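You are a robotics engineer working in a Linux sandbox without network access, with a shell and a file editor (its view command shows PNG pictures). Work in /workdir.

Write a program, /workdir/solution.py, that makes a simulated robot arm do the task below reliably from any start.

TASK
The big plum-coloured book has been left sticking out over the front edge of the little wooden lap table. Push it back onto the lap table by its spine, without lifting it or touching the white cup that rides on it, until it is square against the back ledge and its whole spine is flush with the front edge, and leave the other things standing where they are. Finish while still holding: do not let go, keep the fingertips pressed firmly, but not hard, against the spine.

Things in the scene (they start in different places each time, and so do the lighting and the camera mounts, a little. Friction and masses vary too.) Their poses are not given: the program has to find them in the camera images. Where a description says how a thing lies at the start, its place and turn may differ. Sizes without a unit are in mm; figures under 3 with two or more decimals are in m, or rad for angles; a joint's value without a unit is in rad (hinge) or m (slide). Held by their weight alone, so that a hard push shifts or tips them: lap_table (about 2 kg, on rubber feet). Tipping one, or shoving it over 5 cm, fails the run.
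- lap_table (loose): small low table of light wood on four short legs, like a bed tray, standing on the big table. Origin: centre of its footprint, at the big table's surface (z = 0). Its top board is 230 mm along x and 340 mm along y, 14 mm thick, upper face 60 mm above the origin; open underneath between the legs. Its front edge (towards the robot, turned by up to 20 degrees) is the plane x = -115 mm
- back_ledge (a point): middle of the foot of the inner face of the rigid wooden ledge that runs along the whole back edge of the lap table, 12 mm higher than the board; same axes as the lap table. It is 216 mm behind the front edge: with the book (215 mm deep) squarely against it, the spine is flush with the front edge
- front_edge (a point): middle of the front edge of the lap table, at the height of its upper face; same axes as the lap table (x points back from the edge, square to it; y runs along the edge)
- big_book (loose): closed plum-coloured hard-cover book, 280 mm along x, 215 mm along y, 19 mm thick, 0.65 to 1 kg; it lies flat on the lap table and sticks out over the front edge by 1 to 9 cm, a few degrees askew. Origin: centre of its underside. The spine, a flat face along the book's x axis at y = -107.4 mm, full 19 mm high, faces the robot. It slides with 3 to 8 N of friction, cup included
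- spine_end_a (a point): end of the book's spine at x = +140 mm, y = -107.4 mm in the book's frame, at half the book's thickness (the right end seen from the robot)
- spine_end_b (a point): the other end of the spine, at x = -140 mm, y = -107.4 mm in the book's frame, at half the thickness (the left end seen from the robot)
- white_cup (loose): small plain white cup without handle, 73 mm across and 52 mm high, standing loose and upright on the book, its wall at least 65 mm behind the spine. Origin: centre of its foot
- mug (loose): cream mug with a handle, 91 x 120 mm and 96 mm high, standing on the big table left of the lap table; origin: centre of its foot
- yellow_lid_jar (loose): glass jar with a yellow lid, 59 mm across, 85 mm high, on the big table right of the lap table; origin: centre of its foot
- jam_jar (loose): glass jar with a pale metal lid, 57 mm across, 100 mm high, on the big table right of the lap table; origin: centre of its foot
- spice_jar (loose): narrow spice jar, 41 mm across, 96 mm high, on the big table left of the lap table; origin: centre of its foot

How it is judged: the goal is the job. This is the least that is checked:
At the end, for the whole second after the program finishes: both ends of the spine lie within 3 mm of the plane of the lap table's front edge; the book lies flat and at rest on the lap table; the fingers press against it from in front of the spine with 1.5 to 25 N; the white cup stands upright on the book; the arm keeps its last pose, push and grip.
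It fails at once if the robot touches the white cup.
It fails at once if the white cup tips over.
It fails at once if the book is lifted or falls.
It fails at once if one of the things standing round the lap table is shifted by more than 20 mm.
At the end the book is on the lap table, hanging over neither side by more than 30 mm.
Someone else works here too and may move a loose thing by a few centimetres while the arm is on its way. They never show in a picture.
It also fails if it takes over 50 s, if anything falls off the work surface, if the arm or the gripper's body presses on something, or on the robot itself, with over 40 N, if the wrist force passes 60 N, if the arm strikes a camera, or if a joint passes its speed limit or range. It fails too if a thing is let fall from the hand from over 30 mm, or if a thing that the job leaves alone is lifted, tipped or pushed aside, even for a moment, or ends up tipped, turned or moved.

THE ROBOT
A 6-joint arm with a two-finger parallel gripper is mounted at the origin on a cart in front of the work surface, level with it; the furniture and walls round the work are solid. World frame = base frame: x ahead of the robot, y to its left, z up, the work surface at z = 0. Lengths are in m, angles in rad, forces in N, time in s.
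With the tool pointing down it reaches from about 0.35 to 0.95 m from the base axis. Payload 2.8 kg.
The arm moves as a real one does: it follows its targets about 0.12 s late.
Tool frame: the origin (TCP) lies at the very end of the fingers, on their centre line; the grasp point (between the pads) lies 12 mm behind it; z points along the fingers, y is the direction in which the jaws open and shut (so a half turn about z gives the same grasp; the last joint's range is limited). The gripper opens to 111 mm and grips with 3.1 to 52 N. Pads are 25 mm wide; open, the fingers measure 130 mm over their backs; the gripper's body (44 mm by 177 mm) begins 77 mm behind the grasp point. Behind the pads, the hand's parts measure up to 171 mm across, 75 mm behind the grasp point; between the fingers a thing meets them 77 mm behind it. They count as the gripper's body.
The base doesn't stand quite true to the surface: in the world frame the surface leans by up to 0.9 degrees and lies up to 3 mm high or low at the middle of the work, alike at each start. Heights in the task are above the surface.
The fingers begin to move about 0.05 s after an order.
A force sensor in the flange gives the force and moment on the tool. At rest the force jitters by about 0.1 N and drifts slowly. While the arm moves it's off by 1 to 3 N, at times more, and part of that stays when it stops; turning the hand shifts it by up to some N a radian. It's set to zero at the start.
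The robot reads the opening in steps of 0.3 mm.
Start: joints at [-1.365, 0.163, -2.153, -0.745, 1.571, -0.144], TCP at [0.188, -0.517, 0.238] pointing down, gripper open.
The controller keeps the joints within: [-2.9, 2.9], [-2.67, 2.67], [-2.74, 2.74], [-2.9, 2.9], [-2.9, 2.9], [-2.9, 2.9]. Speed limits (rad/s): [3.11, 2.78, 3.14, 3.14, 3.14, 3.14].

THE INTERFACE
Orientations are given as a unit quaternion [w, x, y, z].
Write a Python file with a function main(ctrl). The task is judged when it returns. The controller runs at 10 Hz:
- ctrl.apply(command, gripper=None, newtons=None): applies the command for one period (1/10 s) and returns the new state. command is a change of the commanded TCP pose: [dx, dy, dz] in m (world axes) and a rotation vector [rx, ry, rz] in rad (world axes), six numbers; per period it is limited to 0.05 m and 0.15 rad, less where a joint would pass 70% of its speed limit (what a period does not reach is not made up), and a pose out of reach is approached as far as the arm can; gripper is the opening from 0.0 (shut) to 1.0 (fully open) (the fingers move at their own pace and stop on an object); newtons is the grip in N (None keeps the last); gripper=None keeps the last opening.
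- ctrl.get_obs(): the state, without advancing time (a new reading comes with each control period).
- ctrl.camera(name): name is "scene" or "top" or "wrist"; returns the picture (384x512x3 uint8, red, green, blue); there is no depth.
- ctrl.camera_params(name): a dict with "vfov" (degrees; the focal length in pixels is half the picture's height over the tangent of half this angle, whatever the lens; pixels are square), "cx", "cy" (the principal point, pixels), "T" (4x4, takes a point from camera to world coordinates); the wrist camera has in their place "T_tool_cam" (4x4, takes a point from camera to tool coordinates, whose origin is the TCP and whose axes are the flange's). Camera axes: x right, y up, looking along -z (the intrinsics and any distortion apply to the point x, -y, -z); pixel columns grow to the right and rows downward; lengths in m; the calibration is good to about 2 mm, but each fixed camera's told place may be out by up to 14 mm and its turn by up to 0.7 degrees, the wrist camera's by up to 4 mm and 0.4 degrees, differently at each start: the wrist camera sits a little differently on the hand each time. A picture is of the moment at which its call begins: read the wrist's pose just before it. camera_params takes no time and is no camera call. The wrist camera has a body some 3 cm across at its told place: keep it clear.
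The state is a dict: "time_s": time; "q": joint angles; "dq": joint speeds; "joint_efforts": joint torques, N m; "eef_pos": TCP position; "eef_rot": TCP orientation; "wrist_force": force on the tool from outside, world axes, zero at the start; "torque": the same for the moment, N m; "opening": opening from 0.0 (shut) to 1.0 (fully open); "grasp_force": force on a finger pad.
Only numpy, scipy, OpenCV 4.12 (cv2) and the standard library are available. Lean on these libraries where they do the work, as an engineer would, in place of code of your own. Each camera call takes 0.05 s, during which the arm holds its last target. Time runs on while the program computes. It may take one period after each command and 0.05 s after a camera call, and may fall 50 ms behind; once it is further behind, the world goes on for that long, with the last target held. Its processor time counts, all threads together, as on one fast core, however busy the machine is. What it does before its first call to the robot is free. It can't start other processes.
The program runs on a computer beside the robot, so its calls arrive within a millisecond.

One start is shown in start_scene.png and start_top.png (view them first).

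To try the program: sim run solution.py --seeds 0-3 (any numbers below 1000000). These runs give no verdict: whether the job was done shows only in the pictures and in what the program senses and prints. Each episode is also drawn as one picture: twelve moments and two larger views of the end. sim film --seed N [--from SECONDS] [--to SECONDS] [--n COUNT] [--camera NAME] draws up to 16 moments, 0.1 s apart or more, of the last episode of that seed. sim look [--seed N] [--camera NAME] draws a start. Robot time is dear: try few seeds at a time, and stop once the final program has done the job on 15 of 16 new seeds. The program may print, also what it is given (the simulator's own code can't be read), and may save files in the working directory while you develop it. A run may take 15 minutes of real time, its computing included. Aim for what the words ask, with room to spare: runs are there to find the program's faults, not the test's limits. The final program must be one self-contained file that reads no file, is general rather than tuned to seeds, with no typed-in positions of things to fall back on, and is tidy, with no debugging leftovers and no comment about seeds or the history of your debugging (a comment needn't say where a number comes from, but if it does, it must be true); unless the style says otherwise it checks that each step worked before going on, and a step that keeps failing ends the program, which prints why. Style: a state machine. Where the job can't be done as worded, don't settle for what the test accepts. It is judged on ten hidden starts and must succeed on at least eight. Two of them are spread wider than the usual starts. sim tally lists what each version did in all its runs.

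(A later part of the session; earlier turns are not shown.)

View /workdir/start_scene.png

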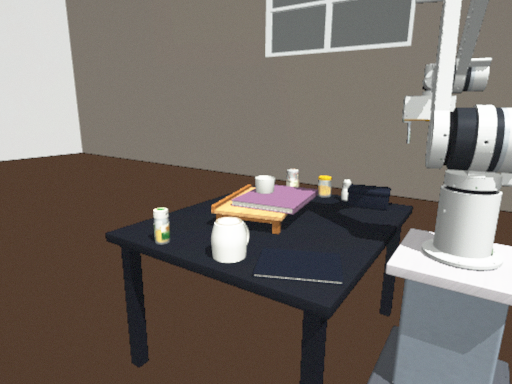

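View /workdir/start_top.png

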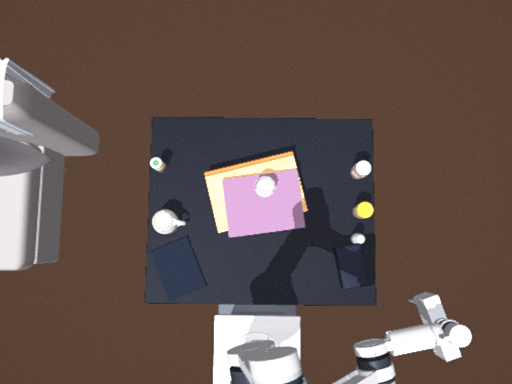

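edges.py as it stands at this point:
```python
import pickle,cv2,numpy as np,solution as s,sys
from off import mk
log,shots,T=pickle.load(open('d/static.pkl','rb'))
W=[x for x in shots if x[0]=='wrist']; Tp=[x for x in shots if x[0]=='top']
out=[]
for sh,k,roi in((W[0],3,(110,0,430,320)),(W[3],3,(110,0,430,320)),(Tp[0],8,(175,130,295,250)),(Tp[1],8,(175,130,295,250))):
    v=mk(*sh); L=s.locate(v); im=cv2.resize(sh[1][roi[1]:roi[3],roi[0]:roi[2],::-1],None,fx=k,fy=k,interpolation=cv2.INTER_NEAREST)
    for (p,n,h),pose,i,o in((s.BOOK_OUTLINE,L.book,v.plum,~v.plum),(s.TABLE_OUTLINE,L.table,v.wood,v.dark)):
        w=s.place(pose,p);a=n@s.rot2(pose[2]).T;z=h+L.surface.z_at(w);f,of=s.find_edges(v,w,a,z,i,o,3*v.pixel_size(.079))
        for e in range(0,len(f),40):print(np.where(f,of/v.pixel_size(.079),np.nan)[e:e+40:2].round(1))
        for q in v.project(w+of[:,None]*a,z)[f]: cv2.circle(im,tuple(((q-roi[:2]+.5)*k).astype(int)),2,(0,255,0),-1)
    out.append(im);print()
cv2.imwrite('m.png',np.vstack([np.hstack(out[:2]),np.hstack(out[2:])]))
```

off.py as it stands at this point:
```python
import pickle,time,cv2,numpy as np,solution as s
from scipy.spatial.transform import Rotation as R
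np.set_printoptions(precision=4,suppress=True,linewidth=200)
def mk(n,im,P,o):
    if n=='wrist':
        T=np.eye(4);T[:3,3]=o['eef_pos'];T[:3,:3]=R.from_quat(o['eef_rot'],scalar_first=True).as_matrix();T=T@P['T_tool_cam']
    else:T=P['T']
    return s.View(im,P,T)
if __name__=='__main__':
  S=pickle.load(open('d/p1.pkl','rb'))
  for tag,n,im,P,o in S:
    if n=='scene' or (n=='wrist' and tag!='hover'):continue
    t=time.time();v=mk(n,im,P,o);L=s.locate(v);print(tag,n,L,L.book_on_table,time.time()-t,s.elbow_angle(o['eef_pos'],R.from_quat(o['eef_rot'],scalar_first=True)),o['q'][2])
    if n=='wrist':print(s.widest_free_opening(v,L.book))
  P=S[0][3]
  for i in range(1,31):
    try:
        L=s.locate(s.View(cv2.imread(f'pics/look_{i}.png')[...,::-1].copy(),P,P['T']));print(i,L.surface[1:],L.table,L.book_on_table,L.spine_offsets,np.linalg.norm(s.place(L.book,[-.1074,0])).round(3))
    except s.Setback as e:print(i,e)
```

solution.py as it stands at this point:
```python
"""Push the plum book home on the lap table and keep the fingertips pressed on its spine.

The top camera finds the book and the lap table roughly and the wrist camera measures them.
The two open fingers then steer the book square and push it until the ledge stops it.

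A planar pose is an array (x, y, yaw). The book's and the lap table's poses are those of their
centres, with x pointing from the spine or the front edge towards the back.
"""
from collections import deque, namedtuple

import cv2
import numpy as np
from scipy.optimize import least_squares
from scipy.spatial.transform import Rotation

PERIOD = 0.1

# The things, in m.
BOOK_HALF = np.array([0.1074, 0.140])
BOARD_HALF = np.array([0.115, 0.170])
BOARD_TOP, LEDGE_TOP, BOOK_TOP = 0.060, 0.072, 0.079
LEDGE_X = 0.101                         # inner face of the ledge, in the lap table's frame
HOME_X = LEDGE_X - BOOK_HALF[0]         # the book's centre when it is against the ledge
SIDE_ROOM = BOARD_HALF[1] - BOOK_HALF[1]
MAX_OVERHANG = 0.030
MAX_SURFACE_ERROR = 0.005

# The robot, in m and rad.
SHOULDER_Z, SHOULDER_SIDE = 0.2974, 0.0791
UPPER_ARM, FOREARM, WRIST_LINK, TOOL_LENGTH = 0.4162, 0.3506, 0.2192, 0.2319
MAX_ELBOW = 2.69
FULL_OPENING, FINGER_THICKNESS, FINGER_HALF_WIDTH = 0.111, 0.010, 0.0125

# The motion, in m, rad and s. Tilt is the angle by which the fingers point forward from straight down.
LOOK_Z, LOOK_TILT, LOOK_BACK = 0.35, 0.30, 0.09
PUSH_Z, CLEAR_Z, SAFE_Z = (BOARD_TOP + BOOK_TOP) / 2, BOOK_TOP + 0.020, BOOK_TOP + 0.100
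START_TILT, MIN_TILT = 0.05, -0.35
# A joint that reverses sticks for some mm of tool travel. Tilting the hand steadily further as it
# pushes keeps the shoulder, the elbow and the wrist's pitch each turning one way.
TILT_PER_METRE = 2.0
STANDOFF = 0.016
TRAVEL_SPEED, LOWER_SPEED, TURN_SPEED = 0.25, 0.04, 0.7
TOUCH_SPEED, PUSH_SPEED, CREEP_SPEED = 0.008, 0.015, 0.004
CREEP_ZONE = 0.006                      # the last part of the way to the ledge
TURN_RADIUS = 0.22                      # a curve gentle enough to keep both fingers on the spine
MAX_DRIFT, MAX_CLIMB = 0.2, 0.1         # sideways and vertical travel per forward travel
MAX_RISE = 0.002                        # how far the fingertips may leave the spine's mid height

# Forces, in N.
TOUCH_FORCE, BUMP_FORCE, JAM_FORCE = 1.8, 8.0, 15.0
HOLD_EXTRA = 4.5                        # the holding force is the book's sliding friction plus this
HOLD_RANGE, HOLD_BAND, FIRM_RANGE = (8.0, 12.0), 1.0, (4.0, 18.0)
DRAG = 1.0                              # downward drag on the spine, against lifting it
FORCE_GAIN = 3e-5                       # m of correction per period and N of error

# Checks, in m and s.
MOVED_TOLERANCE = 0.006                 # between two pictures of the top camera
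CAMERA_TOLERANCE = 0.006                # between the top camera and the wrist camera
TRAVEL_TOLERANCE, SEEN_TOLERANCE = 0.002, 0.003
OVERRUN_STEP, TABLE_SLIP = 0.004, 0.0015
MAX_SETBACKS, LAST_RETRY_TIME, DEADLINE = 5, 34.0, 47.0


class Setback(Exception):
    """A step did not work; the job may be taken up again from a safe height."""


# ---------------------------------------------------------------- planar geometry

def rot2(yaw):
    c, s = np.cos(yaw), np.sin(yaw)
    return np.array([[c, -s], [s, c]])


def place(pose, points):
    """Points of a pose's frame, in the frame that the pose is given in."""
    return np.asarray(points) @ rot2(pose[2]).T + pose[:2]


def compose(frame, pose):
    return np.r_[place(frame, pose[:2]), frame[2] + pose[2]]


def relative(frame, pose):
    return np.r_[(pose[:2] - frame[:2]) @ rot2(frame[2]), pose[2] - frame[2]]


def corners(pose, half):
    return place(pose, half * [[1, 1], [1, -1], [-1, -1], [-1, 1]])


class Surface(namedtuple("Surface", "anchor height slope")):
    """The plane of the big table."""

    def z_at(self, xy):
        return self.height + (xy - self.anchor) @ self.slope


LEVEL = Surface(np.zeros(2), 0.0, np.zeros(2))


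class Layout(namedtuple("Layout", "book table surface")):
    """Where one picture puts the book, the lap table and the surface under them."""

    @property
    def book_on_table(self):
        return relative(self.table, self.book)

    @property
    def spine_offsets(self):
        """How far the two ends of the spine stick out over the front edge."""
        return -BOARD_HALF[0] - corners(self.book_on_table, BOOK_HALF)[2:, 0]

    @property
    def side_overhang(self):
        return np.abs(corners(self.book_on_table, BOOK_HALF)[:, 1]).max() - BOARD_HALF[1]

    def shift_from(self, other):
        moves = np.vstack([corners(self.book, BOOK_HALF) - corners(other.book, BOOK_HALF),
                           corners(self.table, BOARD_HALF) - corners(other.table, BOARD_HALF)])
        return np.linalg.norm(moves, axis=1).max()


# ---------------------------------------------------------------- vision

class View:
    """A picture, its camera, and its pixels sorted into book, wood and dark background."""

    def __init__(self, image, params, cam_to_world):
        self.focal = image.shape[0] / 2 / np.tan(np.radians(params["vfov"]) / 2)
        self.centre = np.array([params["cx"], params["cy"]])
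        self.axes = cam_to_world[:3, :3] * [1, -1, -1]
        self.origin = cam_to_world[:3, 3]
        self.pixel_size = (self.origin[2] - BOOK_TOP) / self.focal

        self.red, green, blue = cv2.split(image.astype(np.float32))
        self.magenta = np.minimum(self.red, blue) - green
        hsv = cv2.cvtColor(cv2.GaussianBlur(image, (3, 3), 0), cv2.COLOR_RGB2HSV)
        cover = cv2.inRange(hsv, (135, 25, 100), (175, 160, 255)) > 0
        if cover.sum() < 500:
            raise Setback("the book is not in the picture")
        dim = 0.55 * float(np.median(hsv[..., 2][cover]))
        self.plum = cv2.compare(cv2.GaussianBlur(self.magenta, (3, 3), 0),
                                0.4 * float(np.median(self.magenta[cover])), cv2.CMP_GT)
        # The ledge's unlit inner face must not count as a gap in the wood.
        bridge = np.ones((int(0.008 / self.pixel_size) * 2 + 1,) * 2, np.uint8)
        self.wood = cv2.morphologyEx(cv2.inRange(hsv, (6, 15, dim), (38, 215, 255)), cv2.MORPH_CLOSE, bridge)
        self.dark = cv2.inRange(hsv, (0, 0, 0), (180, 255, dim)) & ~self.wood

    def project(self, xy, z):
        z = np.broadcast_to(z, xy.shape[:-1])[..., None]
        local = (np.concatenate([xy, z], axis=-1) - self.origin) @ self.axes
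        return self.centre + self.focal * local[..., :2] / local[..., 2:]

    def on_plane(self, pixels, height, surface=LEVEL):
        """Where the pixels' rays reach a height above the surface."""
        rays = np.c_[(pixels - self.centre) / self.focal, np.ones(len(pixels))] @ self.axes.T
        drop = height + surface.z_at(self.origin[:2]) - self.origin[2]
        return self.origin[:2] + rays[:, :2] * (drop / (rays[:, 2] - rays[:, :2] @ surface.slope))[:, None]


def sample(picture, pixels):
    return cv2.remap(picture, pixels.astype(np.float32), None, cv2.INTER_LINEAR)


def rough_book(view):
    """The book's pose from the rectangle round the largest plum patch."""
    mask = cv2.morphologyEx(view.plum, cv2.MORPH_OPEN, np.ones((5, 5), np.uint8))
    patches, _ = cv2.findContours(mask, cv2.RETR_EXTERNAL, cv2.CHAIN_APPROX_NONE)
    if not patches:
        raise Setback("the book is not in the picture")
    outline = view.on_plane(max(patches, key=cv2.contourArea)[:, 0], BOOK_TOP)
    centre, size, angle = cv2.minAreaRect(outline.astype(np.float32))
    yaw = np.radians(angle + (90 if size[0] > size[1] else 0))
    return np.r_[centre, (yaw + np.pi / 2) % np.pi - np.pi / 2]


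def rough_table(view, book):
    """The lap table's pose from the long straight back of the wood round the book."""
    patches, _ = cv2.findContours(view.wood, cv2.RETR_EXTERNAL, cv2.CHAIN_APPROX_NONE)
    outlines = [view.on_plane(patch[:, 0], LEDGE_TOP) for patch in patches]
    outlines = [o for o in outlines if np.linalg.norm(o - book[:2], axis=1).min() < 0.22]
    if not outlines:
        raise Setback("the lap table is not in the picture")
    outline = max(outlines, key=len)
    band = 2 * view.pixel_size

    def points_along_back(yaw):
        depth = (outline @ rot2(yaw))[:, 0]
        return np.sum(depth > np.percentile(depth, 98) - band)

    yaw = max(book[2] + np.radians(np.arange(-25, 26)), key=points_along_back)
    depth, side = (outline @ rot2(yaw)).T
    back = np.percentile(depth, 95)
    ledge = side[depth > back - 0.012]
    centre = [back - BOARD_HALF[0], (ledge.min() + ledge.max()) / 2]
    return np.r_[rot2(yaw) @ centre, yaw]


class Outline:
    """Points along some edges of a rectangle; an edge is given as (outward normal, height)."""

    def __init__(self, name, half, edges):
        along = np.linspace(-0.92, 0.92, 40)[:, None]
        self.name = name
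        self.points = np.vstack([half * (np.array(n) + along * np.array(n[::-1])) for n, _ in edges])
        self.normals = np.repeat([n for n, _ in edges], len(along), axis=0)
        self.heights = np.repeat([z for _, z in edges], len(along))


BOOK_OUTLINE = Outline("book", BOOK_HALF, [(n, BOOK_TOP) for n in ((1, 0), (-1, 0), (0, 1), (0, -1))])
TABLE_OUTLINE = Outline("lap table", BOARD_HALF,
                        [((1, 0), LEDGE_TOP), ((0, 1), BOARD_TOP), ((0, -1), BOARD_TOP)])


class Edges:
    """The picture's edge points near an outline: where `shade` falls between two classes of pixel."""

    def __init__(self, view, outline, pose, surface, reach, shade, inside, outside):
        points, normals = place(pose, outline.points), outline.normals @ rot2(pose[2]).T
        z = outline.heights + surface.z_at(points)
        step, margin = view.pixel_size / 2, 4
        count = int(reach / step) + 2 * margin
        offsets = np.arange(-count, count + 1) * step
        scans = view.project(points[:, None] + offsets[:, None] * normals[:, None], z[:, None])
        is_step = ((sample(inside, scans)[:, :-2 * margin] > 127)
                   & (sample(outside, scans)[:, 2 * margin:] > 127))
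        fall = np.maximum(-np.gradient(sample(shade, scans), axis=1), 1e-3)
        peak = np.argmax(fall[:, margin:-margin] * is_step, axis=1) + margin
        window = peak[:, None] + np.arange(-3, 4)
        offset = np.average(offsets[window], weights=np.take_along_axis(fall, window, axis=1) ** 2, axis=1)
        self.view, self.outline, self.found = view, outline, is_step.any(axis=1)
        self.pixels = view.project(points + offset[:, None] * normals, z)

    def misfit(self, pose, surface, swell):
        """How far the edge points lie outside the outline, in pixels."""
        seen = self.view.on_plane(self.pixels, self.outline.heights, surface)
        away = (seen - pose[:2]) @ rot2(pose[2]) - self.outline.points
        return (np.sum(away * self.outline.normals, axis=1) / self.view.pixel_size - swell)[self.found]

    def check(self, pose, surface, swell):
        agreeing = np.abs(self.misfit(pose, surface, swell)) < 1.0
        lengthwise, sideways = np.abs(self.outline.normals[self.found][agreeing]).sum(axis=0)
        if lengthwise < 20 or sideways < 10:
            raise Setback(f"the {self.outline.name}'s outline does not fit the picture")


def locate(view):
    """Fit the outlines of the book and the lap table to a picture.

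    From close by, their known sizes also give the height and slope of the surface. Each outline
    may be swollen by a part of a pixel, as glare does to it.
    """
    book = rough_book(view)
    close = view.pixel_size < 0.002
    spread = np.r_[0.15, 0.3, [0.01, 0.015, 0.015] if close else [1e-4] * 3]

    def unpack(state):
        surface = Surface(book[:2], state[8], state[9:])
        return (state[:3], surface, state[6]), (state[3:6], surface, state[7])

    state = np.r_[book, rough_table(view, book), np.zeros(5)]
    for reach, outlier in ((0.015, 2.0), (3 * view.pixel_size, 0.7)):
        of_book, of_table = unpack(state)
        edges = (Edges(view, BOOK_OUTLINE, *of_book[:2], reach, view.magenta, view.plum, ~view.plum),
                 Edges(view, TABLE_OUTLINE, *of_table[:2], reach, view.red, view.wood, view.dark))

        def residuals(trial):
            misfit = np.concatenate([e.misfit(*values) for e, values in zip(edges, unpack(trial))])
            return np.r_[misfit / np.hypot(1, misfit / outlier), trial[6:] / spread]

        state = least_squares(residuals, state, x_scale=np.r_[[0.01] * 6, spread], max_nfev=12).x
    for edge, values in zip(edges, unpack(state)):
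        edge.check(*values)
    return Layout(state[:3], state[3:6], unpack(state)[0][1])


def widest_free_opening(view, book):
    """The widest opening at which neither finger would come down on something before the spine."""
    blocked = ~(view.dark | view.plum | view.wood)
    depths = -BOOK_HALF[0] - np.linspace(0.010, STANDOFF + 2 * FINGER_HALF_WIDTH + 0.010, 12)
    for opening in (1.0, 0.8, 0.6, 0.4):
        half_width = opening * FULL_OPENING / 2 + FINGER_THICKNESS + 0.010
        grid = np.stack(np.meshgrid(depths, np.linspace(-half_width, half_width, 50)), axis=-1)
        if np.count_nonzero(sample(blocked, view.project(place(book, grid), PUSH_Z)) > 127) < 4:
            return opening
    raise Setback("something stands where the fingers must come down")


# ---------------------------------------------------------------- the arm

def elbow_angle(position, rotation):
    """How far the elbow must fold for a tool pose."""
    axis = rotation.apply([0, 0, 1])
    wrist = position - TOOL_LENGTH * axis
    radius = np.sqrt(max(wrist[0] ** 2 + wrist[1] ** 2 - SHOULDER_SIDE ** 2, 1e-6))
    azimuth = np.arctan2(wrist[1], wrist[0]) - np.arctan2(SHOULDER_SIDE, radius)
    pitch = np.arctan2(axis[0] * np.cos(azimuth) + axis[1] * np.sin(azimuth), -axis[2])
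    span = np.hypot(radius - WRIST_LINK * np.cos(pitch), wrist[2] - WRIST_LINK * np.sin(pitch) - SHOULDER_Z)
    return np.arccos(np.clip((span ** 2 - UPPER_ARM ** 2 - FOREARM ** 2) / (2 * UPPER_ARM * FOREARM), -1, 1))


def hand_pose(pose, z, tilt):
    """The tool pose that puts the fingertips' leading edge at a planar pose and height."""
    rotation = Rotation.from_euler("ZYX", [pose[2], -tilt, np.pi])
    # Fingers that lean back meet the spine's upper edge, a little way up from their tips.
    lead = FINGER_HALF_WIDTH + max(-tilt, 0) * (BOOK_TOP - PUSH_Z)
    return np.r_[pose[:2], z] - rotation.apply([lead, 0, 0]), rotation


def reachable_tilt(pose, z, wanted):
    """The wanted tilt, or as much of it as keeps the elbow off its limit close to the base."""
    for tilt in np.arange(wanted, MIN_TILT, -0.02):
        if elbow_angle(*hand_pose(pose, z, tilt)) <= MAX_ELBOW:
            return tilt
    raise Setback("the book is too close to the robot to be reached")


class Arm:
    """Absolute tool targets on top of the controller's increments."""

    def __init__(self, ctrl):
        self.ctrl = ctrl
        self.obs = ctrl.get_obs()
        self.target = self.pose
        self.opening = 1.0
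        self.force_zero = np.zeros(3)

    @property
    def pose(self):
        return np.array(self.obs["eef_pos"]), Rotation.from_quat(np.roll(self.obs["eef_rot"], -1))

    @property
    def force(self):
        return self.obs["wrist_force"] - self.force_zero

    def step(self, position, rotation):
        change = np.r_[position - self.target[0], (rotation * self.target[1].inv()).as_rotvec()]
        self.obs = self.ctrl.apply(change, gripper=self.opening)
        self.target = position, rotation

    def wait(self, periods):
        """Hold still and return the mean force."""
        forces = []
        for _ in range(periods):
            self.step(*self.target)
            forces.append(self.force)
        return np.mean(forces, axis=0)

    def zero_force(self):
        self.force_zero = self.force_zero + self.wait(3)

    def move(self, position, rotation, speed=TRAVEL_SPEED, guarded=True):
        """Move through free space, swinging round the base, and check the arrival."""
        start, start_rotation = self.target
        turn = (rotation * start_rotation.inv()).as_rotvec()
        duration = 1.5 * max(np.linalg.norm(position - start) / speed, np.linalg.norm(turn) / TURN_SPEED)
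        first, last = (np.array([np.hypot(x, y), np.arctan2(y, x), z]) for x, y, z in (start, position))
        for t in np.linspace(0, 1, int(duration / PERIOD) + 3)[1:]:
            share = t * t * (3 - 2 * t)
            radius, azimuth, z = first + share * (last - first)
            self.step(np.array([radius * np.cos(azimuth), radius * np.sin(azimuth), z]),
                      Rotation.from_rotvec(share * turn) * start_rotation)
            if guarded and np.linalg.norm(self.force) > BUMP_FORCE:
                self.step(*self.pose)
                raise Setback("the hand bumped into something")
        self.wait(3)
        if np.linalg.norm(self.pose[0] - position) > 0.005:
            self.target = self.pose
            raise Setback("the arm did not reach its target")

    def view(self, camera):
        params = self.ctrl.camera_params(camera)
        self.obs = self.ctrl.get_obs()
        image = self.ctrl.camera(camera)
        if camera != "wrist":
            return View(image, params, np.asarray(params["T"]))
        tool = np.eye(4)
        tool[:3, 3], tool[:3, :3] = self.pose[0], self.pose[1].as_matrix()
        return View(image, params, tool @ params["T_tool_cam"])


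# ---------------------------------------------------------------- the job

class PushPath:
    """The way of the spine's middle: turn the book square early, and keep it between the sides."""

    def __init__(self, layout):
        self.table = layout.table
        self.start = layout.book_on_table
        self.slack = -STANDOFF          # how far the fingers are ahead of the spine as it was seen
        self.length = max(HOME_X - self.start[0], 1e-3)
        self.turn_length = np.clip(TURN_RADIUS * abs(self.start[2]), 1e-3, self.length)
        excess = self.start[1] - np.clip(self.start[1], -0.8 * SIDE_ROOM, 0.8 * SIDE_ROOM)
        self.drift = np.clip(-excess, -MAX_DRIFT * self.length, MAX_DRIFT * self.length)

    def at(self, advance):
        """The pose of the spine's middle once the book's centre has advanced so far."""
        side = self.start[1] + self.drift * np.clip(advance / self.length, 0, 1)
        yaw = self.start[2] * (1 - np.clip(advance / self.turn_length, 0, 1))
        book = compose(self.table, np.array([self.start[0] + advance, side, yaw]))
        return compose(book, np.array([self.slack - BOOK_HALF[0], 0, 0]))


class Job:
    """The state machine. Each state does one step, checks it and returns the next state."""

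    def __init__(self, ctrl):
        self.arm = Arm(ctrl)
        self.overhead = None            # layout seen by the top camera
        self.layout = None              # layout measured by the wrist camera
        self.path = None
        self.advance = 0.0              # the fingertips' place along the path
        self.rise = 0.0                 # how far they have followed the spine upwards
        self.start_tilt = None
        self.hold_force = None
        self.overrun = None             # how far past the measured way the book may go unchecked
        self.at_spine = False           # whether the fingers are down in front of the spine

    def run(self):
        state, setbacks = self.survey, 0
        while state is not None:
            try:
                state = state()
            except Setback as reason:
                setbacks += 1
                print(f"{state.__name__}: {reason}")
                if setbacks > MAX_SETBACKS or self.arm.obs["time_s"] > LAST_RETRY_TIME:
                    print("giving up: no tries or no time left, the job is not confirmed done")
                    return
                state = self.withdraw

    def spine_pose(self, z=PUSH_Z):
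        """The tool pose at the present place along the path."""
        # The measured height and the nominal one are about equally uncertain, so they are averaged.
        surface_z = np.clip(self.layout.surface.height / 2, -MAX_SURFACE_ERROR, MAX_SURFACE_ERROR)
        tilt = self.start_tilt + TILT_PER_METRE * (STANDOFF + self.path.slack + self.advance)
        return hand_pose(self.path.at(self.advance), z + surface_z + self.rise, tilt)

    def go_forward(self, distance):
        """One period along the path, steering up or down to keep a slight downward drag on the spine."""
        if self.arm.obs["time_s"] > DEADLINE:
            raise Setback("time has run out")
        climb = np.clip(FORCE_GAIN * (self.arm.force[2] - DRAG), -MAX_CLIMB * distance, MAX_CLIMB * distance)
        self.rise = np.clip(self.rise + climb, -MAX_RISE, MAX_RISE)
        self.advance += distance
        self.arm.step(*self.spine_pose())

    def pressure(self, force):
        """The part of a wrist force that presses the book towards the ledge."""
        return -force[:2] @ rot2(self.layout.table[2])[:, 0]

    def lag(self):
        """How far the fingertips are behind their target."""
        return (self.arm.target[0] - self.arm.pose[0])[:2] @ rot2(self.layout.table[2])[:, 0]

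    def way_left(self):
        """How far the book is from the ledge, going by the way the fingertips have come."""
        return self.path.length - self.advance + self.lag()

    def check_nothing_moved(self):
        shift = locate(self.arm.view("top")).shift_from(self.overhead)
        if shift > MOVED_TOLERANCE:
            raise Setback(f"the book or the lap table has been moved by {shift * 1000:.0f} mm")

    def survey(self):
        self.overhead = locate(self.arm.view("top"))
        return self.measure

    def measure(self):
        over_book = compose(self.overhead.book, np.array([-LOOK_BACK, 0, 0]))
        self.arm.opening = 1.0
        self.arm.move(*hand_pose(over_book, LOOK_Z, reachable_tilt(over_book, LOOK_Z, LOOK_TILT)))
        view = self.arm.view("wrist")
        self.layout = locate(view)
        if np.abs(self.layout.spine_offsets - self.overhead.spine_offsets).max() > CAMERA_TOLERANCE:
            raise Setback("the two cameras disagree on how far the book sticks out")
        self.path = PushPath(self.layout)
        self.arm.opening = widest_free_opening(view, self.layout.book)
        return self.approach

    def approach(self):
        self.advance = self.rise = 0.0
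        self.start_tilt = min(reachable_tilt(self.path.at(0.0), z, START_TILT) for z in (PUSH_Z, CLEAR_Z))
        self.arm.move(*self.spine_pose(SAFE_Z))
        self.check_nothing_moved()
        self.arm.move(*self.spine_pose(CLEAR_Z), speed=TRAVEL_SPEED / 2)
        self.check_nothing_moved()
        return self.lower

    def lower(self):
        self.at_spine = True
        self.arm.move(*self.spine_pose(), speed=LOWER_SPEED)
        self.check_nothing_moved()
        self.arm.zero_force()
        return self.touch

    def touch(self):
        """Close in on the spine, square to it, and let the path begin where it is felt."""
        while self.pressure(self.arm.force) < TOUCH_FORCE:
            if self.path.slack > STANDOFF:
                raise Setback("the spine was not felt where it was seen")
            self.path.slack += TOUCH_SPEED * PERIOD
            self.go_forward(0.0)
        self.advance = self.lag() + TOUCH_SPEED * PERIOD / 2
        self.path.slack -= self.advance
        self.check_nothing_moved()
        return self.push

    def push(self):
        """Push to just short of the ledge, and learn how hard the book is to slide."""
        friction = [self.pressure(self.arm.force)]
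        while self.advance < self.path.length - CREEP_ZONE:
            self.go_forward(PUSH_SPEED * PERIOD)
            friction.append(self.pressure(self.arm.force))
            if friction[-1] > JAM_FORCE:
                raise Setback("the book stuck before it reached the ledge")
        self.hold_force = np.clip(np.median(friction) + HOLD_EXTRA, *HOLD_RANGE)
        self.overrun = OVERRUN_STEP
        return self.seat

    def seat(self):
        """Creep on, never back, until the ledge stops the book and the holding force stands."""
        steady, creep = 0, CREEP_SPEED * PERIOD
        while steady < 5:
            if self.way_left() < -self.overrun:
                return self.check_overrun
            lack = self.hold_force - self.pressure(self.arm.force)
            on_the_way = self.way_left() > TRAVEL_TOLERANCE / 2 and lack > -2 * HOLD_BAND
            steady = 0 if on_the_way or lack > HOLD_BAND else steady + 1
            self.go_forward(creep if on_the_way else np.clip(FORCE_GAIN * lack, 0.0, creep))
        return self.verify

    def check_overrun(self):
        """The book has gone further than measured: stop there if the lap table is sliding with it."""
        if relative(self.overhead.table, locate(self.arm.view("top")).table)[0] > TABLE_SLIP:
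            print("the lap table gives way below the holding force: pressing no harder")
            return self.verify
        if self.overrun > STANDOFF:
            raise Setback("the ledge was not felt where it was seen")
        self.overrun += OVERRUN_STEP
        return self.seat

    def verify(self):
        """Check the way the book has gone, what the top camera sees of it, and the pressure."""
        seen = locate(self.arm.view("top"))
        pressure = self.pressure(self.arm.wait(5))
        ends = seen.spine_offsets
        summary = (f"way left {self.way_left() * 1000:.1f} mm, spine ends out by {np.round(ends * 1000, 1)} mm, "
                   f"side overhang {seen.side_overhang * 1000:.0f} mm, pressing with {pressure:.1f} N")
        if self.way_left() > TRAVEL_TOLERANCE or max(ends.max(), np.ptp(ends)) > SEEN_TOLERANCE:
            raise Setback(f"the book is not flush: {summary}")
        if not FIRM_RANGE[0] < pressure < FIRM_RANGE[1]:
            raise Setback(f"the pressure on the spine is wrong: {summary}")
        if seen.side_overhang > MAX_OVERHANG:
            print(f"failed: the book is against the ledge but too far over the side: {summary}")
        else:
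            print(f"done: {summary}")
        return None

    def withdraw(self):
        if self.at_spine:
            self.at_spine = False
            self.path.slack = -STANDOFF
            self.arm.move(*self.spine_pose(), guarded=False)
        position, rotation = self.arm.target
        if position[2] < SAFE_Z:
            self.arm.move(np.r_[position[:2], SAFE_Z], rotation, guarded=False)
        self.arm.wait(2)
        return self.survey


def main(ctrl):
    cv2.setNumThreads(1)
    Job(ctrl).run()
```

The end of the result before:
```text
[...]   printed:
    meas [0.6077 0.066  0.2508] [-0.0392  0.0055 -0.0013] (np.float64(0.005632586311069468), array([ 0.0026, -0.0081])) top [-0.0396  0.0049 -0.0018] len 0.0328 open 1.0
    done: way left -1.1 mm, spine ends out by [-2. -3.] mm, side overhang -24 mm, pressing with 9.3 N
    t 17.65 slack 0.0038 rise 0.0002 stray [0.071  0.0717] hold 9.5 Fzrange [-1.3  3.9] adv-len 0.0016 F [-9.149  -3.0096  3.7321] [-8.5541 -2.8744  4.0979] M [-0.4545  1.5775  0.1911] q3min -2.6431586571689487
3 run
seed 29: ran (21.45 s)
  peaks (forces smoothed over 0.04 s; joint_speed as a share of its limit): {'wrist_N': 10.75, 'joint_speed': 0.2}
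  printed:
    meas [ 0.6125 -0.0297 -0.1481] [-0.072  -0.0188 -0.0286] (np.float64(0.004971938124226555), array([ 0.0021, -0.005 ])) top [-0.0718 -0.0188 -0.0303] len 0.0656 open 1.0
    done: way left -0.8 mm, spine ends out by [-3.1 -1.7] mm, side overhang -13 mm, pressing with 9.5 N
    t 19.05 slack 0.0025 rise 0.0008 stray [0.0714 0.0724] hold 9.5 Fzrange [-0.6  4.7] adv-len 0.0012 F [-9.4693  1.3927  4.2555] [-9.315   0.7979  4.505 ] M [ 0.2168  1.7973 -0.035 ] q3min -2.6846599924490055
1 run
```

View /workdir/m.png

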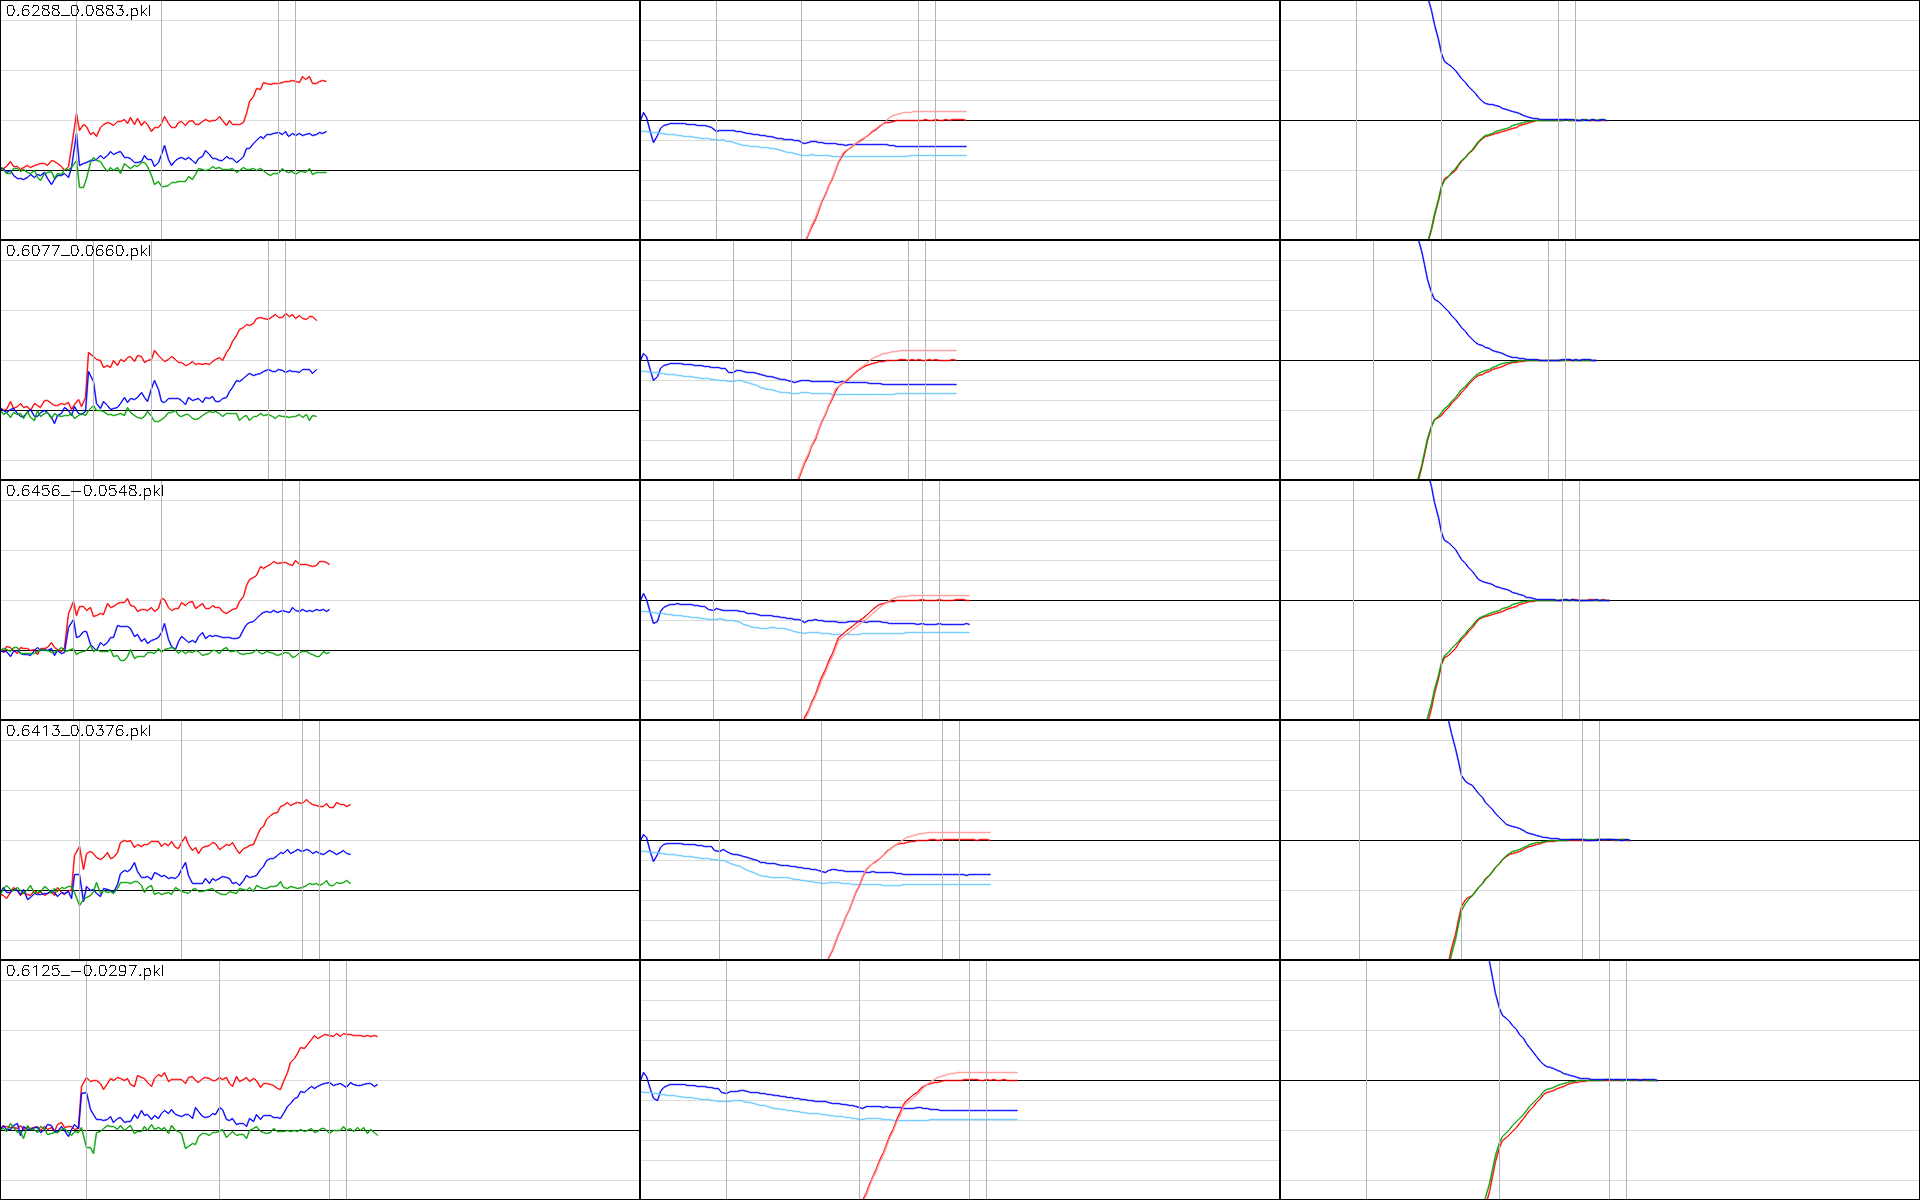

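```bash
cd /workdir; cp solution.py old.py; python3 - <<'E'
s=open('solution.py').read()
def rep(a,b):
    global s
    assert a in s,a
    s=s.replace(a,b)
a=s.index("def rough_book"); b=s.index("class Outline")
s=s[:a]+'''def grid(xs, ys):
    return np.stack(np.meshgrid(xs, ys, indexing="ij"), axis=-1)


def rough_book(view):
    """The book's pose from the largest plum patch, going by its back: the hand may hide the spine."""
    mask = cv2.morphologyEx(view.plum, cv2.MORPH_OPEN, np.ones((5, 5), np.uint8))
    patches, _ = cv2.findContours(mask, cv2.RETR_EXTERNAL, cv2.CHAIN_APPROX_NONE)
    if not patches:
        raise Setback("the book is not in the picture")
    outline = view.on_plane(max(patches, key=cv2.contourArea)[:, 0], BOOK_TOP)
    centre, size, angle = cv2.minAreaRect(outline.astype(np.float32))
    yaw = (np.radians(angle + (90 if size[0] > size[1] else 0)) + np.pi / 2) % np.pi - np.pi / 2
    return compose(np.r_[centre, yaw], np.array([min(size) / 2 - BOOK_HALF[0], 0, 0]))


def rough_table(view, book):
    """The lap table's pose from the lines behind and beside the book where wood gives way to dark."""
    step, gap = 0.002, 3

    def wood_ends(frame, points, height):
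        pixels = view.project(place(frame, points), height)
        return np.sum((sample(view.wood, pixels)[:-gap] / 255) * sample(view.dark, pixels)[gap:], axis=1)

    depths = BOOK_HALF[0] + step * np.arange(80)
    behind = grid(depths, np.linspace(-BOOK_HALF[1], BOOK_HALF[1], 30))
    yaws = book[2] + np.radians(np.arange(-20, 21))
    scores = np.array([wood_ends(np.r_[book[:2], yaw], behind, LEDGE_TOP) for yaw in yaws])
    best_yaw, best_depth = np.unravel_index(np.argmax(scores), scores.shape)
    frame, back = np.r_[book[:2], yaws[best_yaw]], depths[best_depth] + step * gap / 2

    sides = BOARD_HALF[1] + step * (np.arange(-45, 46 + gap) - gap / 2)
    beside = grid(back - np.linspace(0.005, 0.2, 30), sides).swapaxes(0, 1)
    scores = wood_ends(frame, beside, BOARD_TOP) + wood_ends(frame, beside * [1, -1], BOARD_TOP)[::-1]
    side = sides[np.argmax(scores)] + step * gap / 2 - BOARD_HALF[1]
    return compose(frame, np.array([back - BOARD_HALF[0], side, 0]))


'''+s[b:]
a=s.index("def widest_free_opening"); b=s.index("# ---------------------------------------------------------------- the arm")
s=s[:a]+'''def widest_free_opening(view, layout):
    """The widest opening at which the fingers would not come down on something before the spine."""
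    margin = 0.010
    depths = -BOOK_HALF[0] - np.linspace(margin, STANDOFF + 2 * FINGER_HALF_WIDTH + margin, 12)
    for opening in (1.0, 0.8, 0.6, 0.4):
        half_width = opening * FULL_OPENING / 2 + FINGER_THICKNESS + margin
        points = grid(depths, np.linspace(-half_width, half_width, 50))
        off_table = place(layout.book_on_table, points)[..., 0] < -BOARD_HALF[0] - margin
        bright = sample(view.dark | view.plum, view.project(place(layout.book, points), PUSH_Z)) < 127
        if np.count_nonzero(bright & off_table) < 4:
            return opening
    raise Setback("something stands where the fingers must come down")


'''+s[b:]
rep("widest_free_opening(view, self.layout.book)","widest_free_opening(view, self.layout)")
rep("        self.overhead = None            #","        self.parked = self.arm.pose     # out of the top camera's way\n        self.overhead = None            #")
rep("                state = self.withdraw\n","                state = self.park if state == self.survey else self.withdraw\n")
rep('''        self.arm.wait(2)
        return self.survey
''','''        return self.survey

    def park(self):
        self.arm.move(*self.parked)
        return self.survey
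''')
open('solution.py','w').write(s)
E
cat > off3.py <<'E'
import pickle,glob,time,cv2,numpy as np,solution as s,old,off
np.set_printoptions(precision=4,suppress=True)
sh=[x for f in glob.glob('d/run*')+['d/static.pkl'] for x in pickle.load(open(f,'rb'))[1][:-2]]
P=sh[0][2]; sh+=[('top',cv2.imread(f'pics/look_{i}.png')[...,::-1].copy(),P,None) for i in range(1,31)]
rng=np.random.default_rng(0); worst={}; tt=[]
def tryit(k,x,ref):
    try: e=s.locate(off.mk(*x)).shift_from(ref)
    except s.Setback as r: e=1; print(k,x[0],r)
    worst.setdefault((k,x[0]),[]).append(e)
for x in sh:
    v=off.mk(*x); ref=old.locate(v); t=time.process_time(); tryit('plain',x,ref); tt.append(time.process_time()-t)
    if x[0]=='wrist': worst.setdefault('open',[]).append(s.widest_free_opening(v,s.locate(v)))
    im=x[1].copy(); c=v.project(s.place(ref.table,np.array([rng.uniform(.05,.16),rng.choice([-.2,.2])])),.07)
    cv2.circle(im,tuple(c.astype(int)),int(.03/v.pixel_size),(250,200,90),-1); tryit('jar',(x[0],im)+x[2:],ref)
    for g in (.6,1.3): tryit('gain%.1f'%g,(x[0],np.clip(x[1]*g,0,255).astype('u1'))+x[2:],ref)
    if x[0]=='top':
        im=x[1].copy(); y=rng.uniform(-.05,.05); q=v.project(s.place(ref.book,np.array([[-.02,y-.12],[-.02,y+.12],[-.09,y+.12],[-.09,y+.04],[-.3,y+.04],[-.3,y-.04],[-.09,y-.04],[-.09,y-.12]])),.079)
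        cv2.fillPoly(im,[q.astype('i4')],(235,235,235)); tryit('hand',(x[0],im)+x[2:],ref)
for k,e in worst.items(): print(k,len(e),np.percentile(e,[0,50,95,100]))
print(np.max(tt),np.median(tt))
E
OMP_NUM_THREADS=1 python3 off3.py | sort | uniq -c
```

```text
      1 ('gain0.6', 'top') 125 [0.     0.     0.0001 0.0002]
      1 ('gain0.6', 'wrist') 20 [0. 0. 0. 0.]
      1 ('gain1.3', 'top') 125 [0.0004 0.0012 0.8006 1.    ]
      1 ('gain1.3', 'wrist') 20 [0.0001 0.0003 1.     1.    ]
      1 ('hand', 'top') 125 [0.     0.0002 0.0007 0.0032]
      1 ('jar', 'top') 125 [0.     0.0001 0.0004 0.0005]
      1 ('jar', 'wrist') 20 [0.     0.     0.0001 0.0001]
      1 ('plain', 'top') 125 [0.     0.     0.     0.0001]
      1 ('plain', 'wrist') 20 [0. 0. 0. 0.]
      1 0.04404172000000095 0.031625209999999626
      5 gain1.3 top the book's outline does not fit the picture
      2 gain1.3 top the lap table's outline does not fit the picture
      2 gain1.3 wrist the book's outline does not fit the picture
      1 open 20 [1. 1. 1. 1.]
```

```bash
cd /workdir; python3 - <<'E'
s=open('solution.py').read()
a=s.index("        # The ledge's unlit"); b=s.index("    def project")
s=s[:a]+'''        # The wood may be lit to white, so it is told by brightness. The ledge's unlit face is bridged.
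        bridge = np.ones((int(0.008 / self.pixel_size) * 2 + 1,) * 2, np.uint8)
        bright = cv2.inRange(hsv, (0, 0, dim), (180, 255, 255))
        self.wood = cv2.morphologyEx(bright & ~self.plum, cv2.MORPH_CLOSE, bridge)
        self.dark = ~(bright | self.wood)

'''+s[b:]
s=s.replace("(135, 25, 100)","(135, 15, 100)")
open('solution.py','w').write(s)
E
sed -i 's/(.6,1.3)/(.6,1.2,1.3)/' off3.py; OMP_NUM_THREADS=1 python3 off3.py | sort | uniq -c; sed -n '/^class PushPath/,$p' solution.py; awk 'length>120' solution.py
```

```text
class PushPath:
    """The way of the spine's middle: turn the book square early, and keep it between the sides."""

    def __init__(self, layout):
        self.table = layout.table
        self.start = layout.book_on_table
        self.slack = -STANDOFF          # how far the fingers are ahead of the spine as it was seen
        self.length = max(HOME_X - self.start[0], 1e-3)
        self.turn_length = np.clip(TURN_RADIUS * abs(self.start[2]), 1e-3, self.length)
        excess = self.start[1] - np.clip(self.start[1], -0.8 * SIDE_ROOM, 0.8 * SIDE_ROOM)
        self.drift = np.clip(-excess, -MAX_DRIFT * self.length, MAX_DRIFT * self.length)

    def at(self, advance):
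        """The pose of the spine's middle once the book's centre has advanced so far."""
        side = self.start[1] + self.drift * np.clip(advance / self.length, 0, 1)
        yaw = self.start[2] * (1 - np.clip(advance / self.turn_length, 0, 1))
        book = compose(self.table, np.array([self.start[0] + advance, side, yaw]))
        return compose(book, np.array([self.slack - BOOK_HALF[0], 0, 0]))


class Job:
    """The state machine. Each state does one step, checks it and returns the next state."""

    def __init__(self, ctrl):
        self.arm = Arm(ctrl)
        self.parked = self.arm.pose     # out of the top camera's way
        self.overhead = None            # layout seen by the top camera
        self.layout = None              # layout measured by the wrist camera
        self.path = None
        self.advance = 0.0              # the fingertips' place along the path
        self.rise = 0.0                 # how far they have followed the spine upwards
        self.start_tilt = None
        self.hold_force = None
        self.overrun = None             # how far past the measured way the book may go unchecked
        self.at_spine = False           # whether the fingers are down in front of the spine

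    def run(self):
        state, setbacks = self.survey, 0
        while state is not None:
            try:
                state = state()
            except Setback as reason:
                setbacks += 1
                print(f"{state.__name__}: {reason}")
                if setbacks > MAX_SETBACKS or self.arm.obs["time_s"] > LAST_RETRY_TIME:
                    print("giving up: no tries or no time left, the job is not confirmed done")
                    return
                state = self.park if state == self.survey else self.withdraw

    def spine_pose(self, z=PUSH_Z):
        """The tool pose at the present place along the path."""
        # The measured height and the nominal one are about equally uncertain, so they are averaged.
        surface_z = np.clip(self.layout.surface.height / 2, -MAX_SURFACE_ERROR, MAX_SURFACE_ERROR)
        tilt = self.start_tilt + TILT_PER_METRE * (STANDOFF + self.path.slack + self.advance)
        return hand_pose(self.path.at(self.advance), z + surface_z + self.rise, tilt)

    def go_forward(self, distance):
        """One period along the path, steering up or down to keep a slight downward drag on the spine."""
        if self.arm.obs["time_s"] > DEADLINE:
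            raise Setback("time has run out")
        climb = np.clip(FORCE_GAIN * (self.arm.force[2] - DRAG), -MAX_CLIMB * distance, MAX_CLIMB * distance)
        self.rise = np.clip(self.rise + climb, -MAX_RISE, MAX_RISE)
        self.advance += distance
        self.arm.step(*self.spine_pose())

    def pressure(self, force):
        """The part of a wrist force that presses the book towards the ledge."""
        return -force[:2] @ rot2(self.layout.table[2])[:, 0]

    def lag(self):
        """How far the fingertips are behind their target."""
        return (self.arm.target[0] - self.arm.pose[0])[:2] @ rot2(self.layout.table[2])[:, 0]

    def way_left(self):
        """How far the book is from the ledge, going by the way the fingertips have come."""
        return self.path.length - self.advance + self.lag()

    def check_nothing_moved(self):
        shift = locate(self.arm.view("top")).shift_from(self.overhead)
        if shift > MOVED_TOLERANCE:
            raise Setback(f"the book or the lap table has been moved by {shift * 1000:.0f} mm")

    def survey(self):
        self.overhead = locate(self.arm.view("top"))
        return self.measure

    def measure(self):
        over_book = compose(self.overhead.book, np.array([-LOOK_BACK, 0, 0]))
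        self.arm.opening = 1.0
        self.arm.move(*hand_pose(over_book, LOOK_Z, reachable_tilt(over_book, LOOK_Z, LOOK_TILT)))
        view = self.arm.view("wrist")
        self.layout = locate(view)
        if np.abs(self.layout.spine_offsets - self.overhead.spine_offsets).max() > CAMERA_TOLERANCE:
            raise Setback("the two cameras disagree on how far the book sticks out")
        self.path = PushPath(self.layout)
        self.arm.opening = widest_free_opening(view, self.layout)
        return self.approach

    def approach(self):
        self.advance = self.rise = 0.0
        self.start_tilt = min(reachable_tilt(self.path.at(0.0), z, START_TILT) for z in (PUSH_Z, CLEAR_Z))
        self.arm.move(*self.spine_pose(SAFE_Z))
        self.check_nothing_moved()
        self.arm.move(*self.spine_pose(CLEAR_Z), speed=TRAVEL_SPEED / 2)
        self.check_nothing_moved()
        return self.lower

    def lower(self):
        self.at_spine = True
        self.arm.move(*self.spine_pose(), speed=LOWER_SPEED)
        self.check_nothing_moved()
        self.arm.zero_force()
        return self.touch

    def touch(self):
        """Close in on the spine, square to it, and let the path begin where it is felt."""
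        while self.pressure(self.arm.force) < TOUCH_FORCE:
            if self.path.slack > STANDOFF:
                raise Setback("the spine was not felt where it was seen")
            self.path.slack += TOUCH_SPEED * PERIOD
            self.go_forward(0.0)
        self.advance = self.lag() + TOUCH_SPEED * PERIOD / 2
        self.path.slack -= self.advance
        self.check_nothing_moved()
        return self.push

    def push(self):
        """Push to just short of the ledge, and learn how hard the book is to slide."""
        friction = [self.pressure(self.arm.force)]
        while self.advance < self.path.length - CREEP_ZONE:
            self.go_forward(PUSH_SPEED * PERIOD)
            friction.append(self.pressure(self.arm.force))
            if friction[-1] > JAM_FORCE:
                raise Setback("the book stuck before it reached the ledge")
        self.hold_force = np.clip(np.median(friction) + HOLD_EXTRA, *HOLD_RANGE)
        self.overrun = OVERRUN_STEP
        return self.seat

    def seat(self):
        """Creep on, never back, until the ledge stops the book and the holding force stands."""
        steady, creep = 0, CREEP_SPEED * PERIOD
        while steady < 5:
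            if self.way_left() < -self.overrun:
                return self.check_overrun
            lack = self.hold_force - self.pressure(self.arm.force)
            on_the_way = self.way_left() > TRAVEL_TOLERANCE / 2 and lack > -2 * HOLD_BAND
            steady = 0 if on_the_way or lack > HOLD_BAND else steady + 1
            self.go_forward(creep if on_the_way else np.clip(FORCE_GAIN * lack, 0.0, creep))
        return self.verify

    def check_overrun(self):
        """The book has gone further than measured: stop there if the lap table is sliding with it."""
        if relative(self.overhead.table, locate(self.arm.view("top")).table)[0] > TABLE_SLIP:
            print("the lap table gives way below the holding force: pressing no harder")
            return self.verify
        if self.overrun > STANDOFF:
            raise Setback("the ledge was not felt where it was seen")
        self.overrun += OVERRUN_STEP
        return self.seat

    def verify(self):
        """Check the way the book has gone, what the top camera sees of it, and the pressure."""
        seen = locate(self.arm.view("top"))
        pressure = self.pressure(self.arm.wait(5))
        ends = seen.spine_offsets
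        summary = (f"way left {self.way_left() * 1000:.1f} mm, spine ends out by {np.round(ends * 1000, 1)} mm, "
                   f"side overhang {seen.side_overhang * 1000:.0f} mm, pressing with {pressure:.1f} N")
        if self.way_left() > TRAVEL_TOLERANCE or max(ends.max(), np.ptp(ends)) > SEEN_TOLERANCE:
            raise Setback(f"the book is not flush: {summary}")
        if not FIRM_RANGE[0] < pressure < FIRM_RANGE[1]:
            raise Setback(f"the pressure on the spine is wrong: {summary}")
        if seen.side_overhang > MAX_OVERHANG:
            print(f"failed: the book is against the ledge but too far over the side: {summary}")
        else:
            print(f"done: {summary}")
        return None

    def withdraw(self):
        if self.at_spine:
            self.at_spine = False
            self.path.slack = -STANDOFF
            self.arm.move(*self.spine_pose(), guarded=False)
        position, rotation = self.arm.target
        if position[2] < SAFE_Z:
            self.arm.move(np.r_[position[:2], SAFE_Z], rotation, guarded=False)
        return self.survey

    def park(self):
        self.arm.move(*self.parked)
        return self.survey


def main(ctrl):
    cv2.setNumThreads(1)
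    Job(ctrl).run()
Traceback (most recent call last):
  File "/workdir/off3.py", line 11, in <module>
    v=off.mk(*x); ref=old.locate(v); t=time.process_time(); tryit('plain',x,ref); tt.append(time.process_time()-t)
                      ~~~~~~~~~~^^^
  File "/workdir/old.py", line 274, in locate
    edge.check(*values)
    ~~~~~~~~~~^^^^^^^^^
  File "/workdir/old.py", line 245, in check
    raise Setback(f"the {self.outline.name}'s outline does not fit the picture")
old.Setback: the lap table's outline does not fit the picture
```

```bash
cd /workdir; python3 - <<'E'
s=open('solution.py').read()
def rep(a,b):
    global s
    assert a in s,a
    s=s.replace(a,b)
rep("        self.at_spine = False           # whether the fingers are down in front of the spine\n","")
rep("        self.at_spine = True\n","")
a=s.index("    def withdraw"); b=s.index("    def park")
s=s[:a]+'''    def withdraw(self):
        """Back off the spine, then rise clear of everything."""
        position, rotation = self.arm.target
        if position[2] < BOOK_TOP:
            position = position - np.r_[BACK_OFF * rot2(self.layout.table[2])[:, 0], 0]
            self.arm.move(position, rotation, speed=LOWER_SPEED, guarded=False)
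        if position[2] < SAFE_Z:
            self.arm.move(np.r_[position[:2], SAFE_Z], rotation, guarded=False)
        return self.survey

'''+s[b:]
rep("STANDOFF = 0.016\n","STANDOFF, BACK_OFF = 0.016, 0.010\n")
rep("MAX_DRIFT, MAX_CLIMB = 0.2, 0.1 ","MAX_DRIFT, MAX_CLIMB = 0.3, 0.1 ")
rep("""        self.drift = np.clip(-excess, -MAX_DRIFT * self.length, MAX_DRIFT * self.length)
""","""        self.drift_length = max(self.length - CREEP_ZONE, 1e-3)
        self.drift = np.clip(-excess, -MAX_DRIFT * self.drift_length, MAX_DRIFT * self.drift_length)
""")
rep("self.drift * np.clip(advance / self.length, 0, 1)","self.drift * np.clip(advance / self.drift_length, 0, 1)")
rep("    def survey(self):\n",'    def survey(self):\n        """Find the book and the lap table from above."""\n')
rep("    def measure(self):\n",'    def measure(self):\n        """Measure them from close by, and plan the push."""\n')
rep("    def approach(self):\n",'    def approach(self):\n        """Come down to just above the spine, watching for changes."""\n')
rep("    def lower(self):\n",'    def lower(self):\n        """Lower the fingertips in front of the spine."""\n')
rep("    def park(self):\n",'    def park(self):\n        """Clear the top camera\'s view."""\n')
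open('solution.py','w').write(s)
E
python3 - <<'E'
s=open('/workdir/off3.py').read()
s=s.replace("v=off.mk(*x); ref=old.locate(v);","off.s=old; ref=old.locate(off.mk(*x)); off.s=s; v=off.mk(*x);")
open('/workdir/off3.py','w').write(s)
E
OMP_NUM_THREADS=1 python3 off3.py | sort | uniq -c
# stress A: forced sideways steering plus one injected setback in mid-push; stress B: holding force above the lap table's slip
cat solution.py dev_tail.py > exp.py; cat >> exp.py <<'E'
_pi=PushPath.__init__
def _i(self,l):
    _pi(self,l); self.drift=MAX_DRIFT*self.drift_length; print('forced drift',self.drift,'expect overhang',abs(self.start[1]+self.drift)-.03)
PushPath.__init__=_i
_gf=Job.go_forward; _n=[0]
def _g(self,d):
    if self.advance>.04 and not _n[0]: _n[0]=1; raise Setback('injected')
    _gf(self,d)
Job.go_forward=_g
E
sim run exp.py --seeds 3 | grep -v drawn
cat solution.py dev_tail.py > exp2.py; echo "HOLD_RANGE=(20.,20.); FIRM_RANGE=(4,22)" >> exp2.py; sim run exp2.py --seeds 12 | grep -v drawn
```

```text
      1 ('gain0.6', 'top') 125 [0.     0.     0.0001 0.0002]
      1 ('gain0.6', 'wrist') 20 [0.     0.     0.     0.0001]
      1 ('gain1.2', 'top') 125 [0.0003 0.0006 0.0015 0.0016]
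      1 ('gain1.2', 'wrist') 20 [0.0001 0.0002 0.0016 0.0018]
      1 ('gain1.3', 'top') 125 [0.0004 0.0012 0.0027 1.    ]
      1 ('gain1.3', 'wrist') 20 [0.0001 0.0003 1.     1.    ]
      1 ('hand', 'top') 125 [0.     0.0002 0.0007 0.0032]
      1 ('jar', 'top') 125 [0.     0.0001 0.0004 0.0005]
      1 ('jar', 'wrist') 20 [0.     0.     0.0001 0.0001]
      1 ('plain', 'top') 125 [0.     0.     0.0001 0.0002]
      1 ('plain', 'wrist') 20 [0.     0.     0.     0.0001]
      1 0.042019159999998834 0.03188111000000049
      1 gain1.3 top the lap table's outline does not fit the picture
      2 gain1.3 wrist the book's outline does not fit the picture
      1 open 20 [1. 1. 1. 1.]
seed 3: ran (32.85 s)
  peaks (forces smoothed over 0.04 s; joint_speed as a share of its limit): {'wrist_N': 9.59, 'joint_speed': 0.34}
  printed:
    forced drift 0.018283695003050483 expect overhang -0.014196800432648416
    meas [0.6057 0.0228 0.0687] [-0.0733 -0.0025 -0.0813] (np.float64(0.004606178229897255), array([ 0.0005, -0.0054])) top [-0.0734 -0.0022 -0.0847] len 0.0669 open 1.0
    push: injected
    forced drift 0.005703278701473099 expect overhang -0.014683072055617433
    meas [0.6054 0.0222 0.0685] [-0.0314  0.0096 -0.0064] (np.float64(0.004446228620983106), array([ 0.0045, -0.0048])) top [-0.0309  0.0099 -0.006 ] len 0.025 open 1.0
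    done: way left -1.3 mm, spine ends out by [-3.3 -3.3] mm, side overhang -14 mm, pressing with 8.5 N
    t 30.45 slack 0.0017 rise 0.0001 stray [0.0706 0.0728] hold 8.6 Fzrange [-0.8  4.3] adv-len 0.0016 F [-8.2601 -0.9161  4.228 ] [-8.1291 -0.7813  4.3549] M [-0.1624  1.569  -0.0173] q3min -2.6777371776796857
1 run
seed 12: ran (20.15 s)
  peaks (forces smoothed over 0.04 s; joint_speed as a share of its limit): {'wrist_N': 23.2, 'joint_speed': 0.18}
  printed:
    meas [0.6288 0.0883 0.2143] [-0.0505  0.0113 -0.0877] (np.float64(0.005308969926638789), array([ 0.0022, -0.0043])) top [-0.051   0.0113 -0.087 ] len 0.0441 open 1.0
    done: way left -1.6 mm, spine ends out by [-2.1 -2.4] mm, side overhang -18 mm, pressing with 19.9 N
    t 17.75 slack 0.0002 rise 0.0003 stray [0.0705 0.0716] hold 20.0 Fzrange [-1.4 12.2] adv-len 0.003 F [-19.3396  -4.4611  12.1661] [-20.0698  -4.0894  12.0238] M [-0.7443  3.3222  0.0235] q3min -2.6132635515935063
1 run
```

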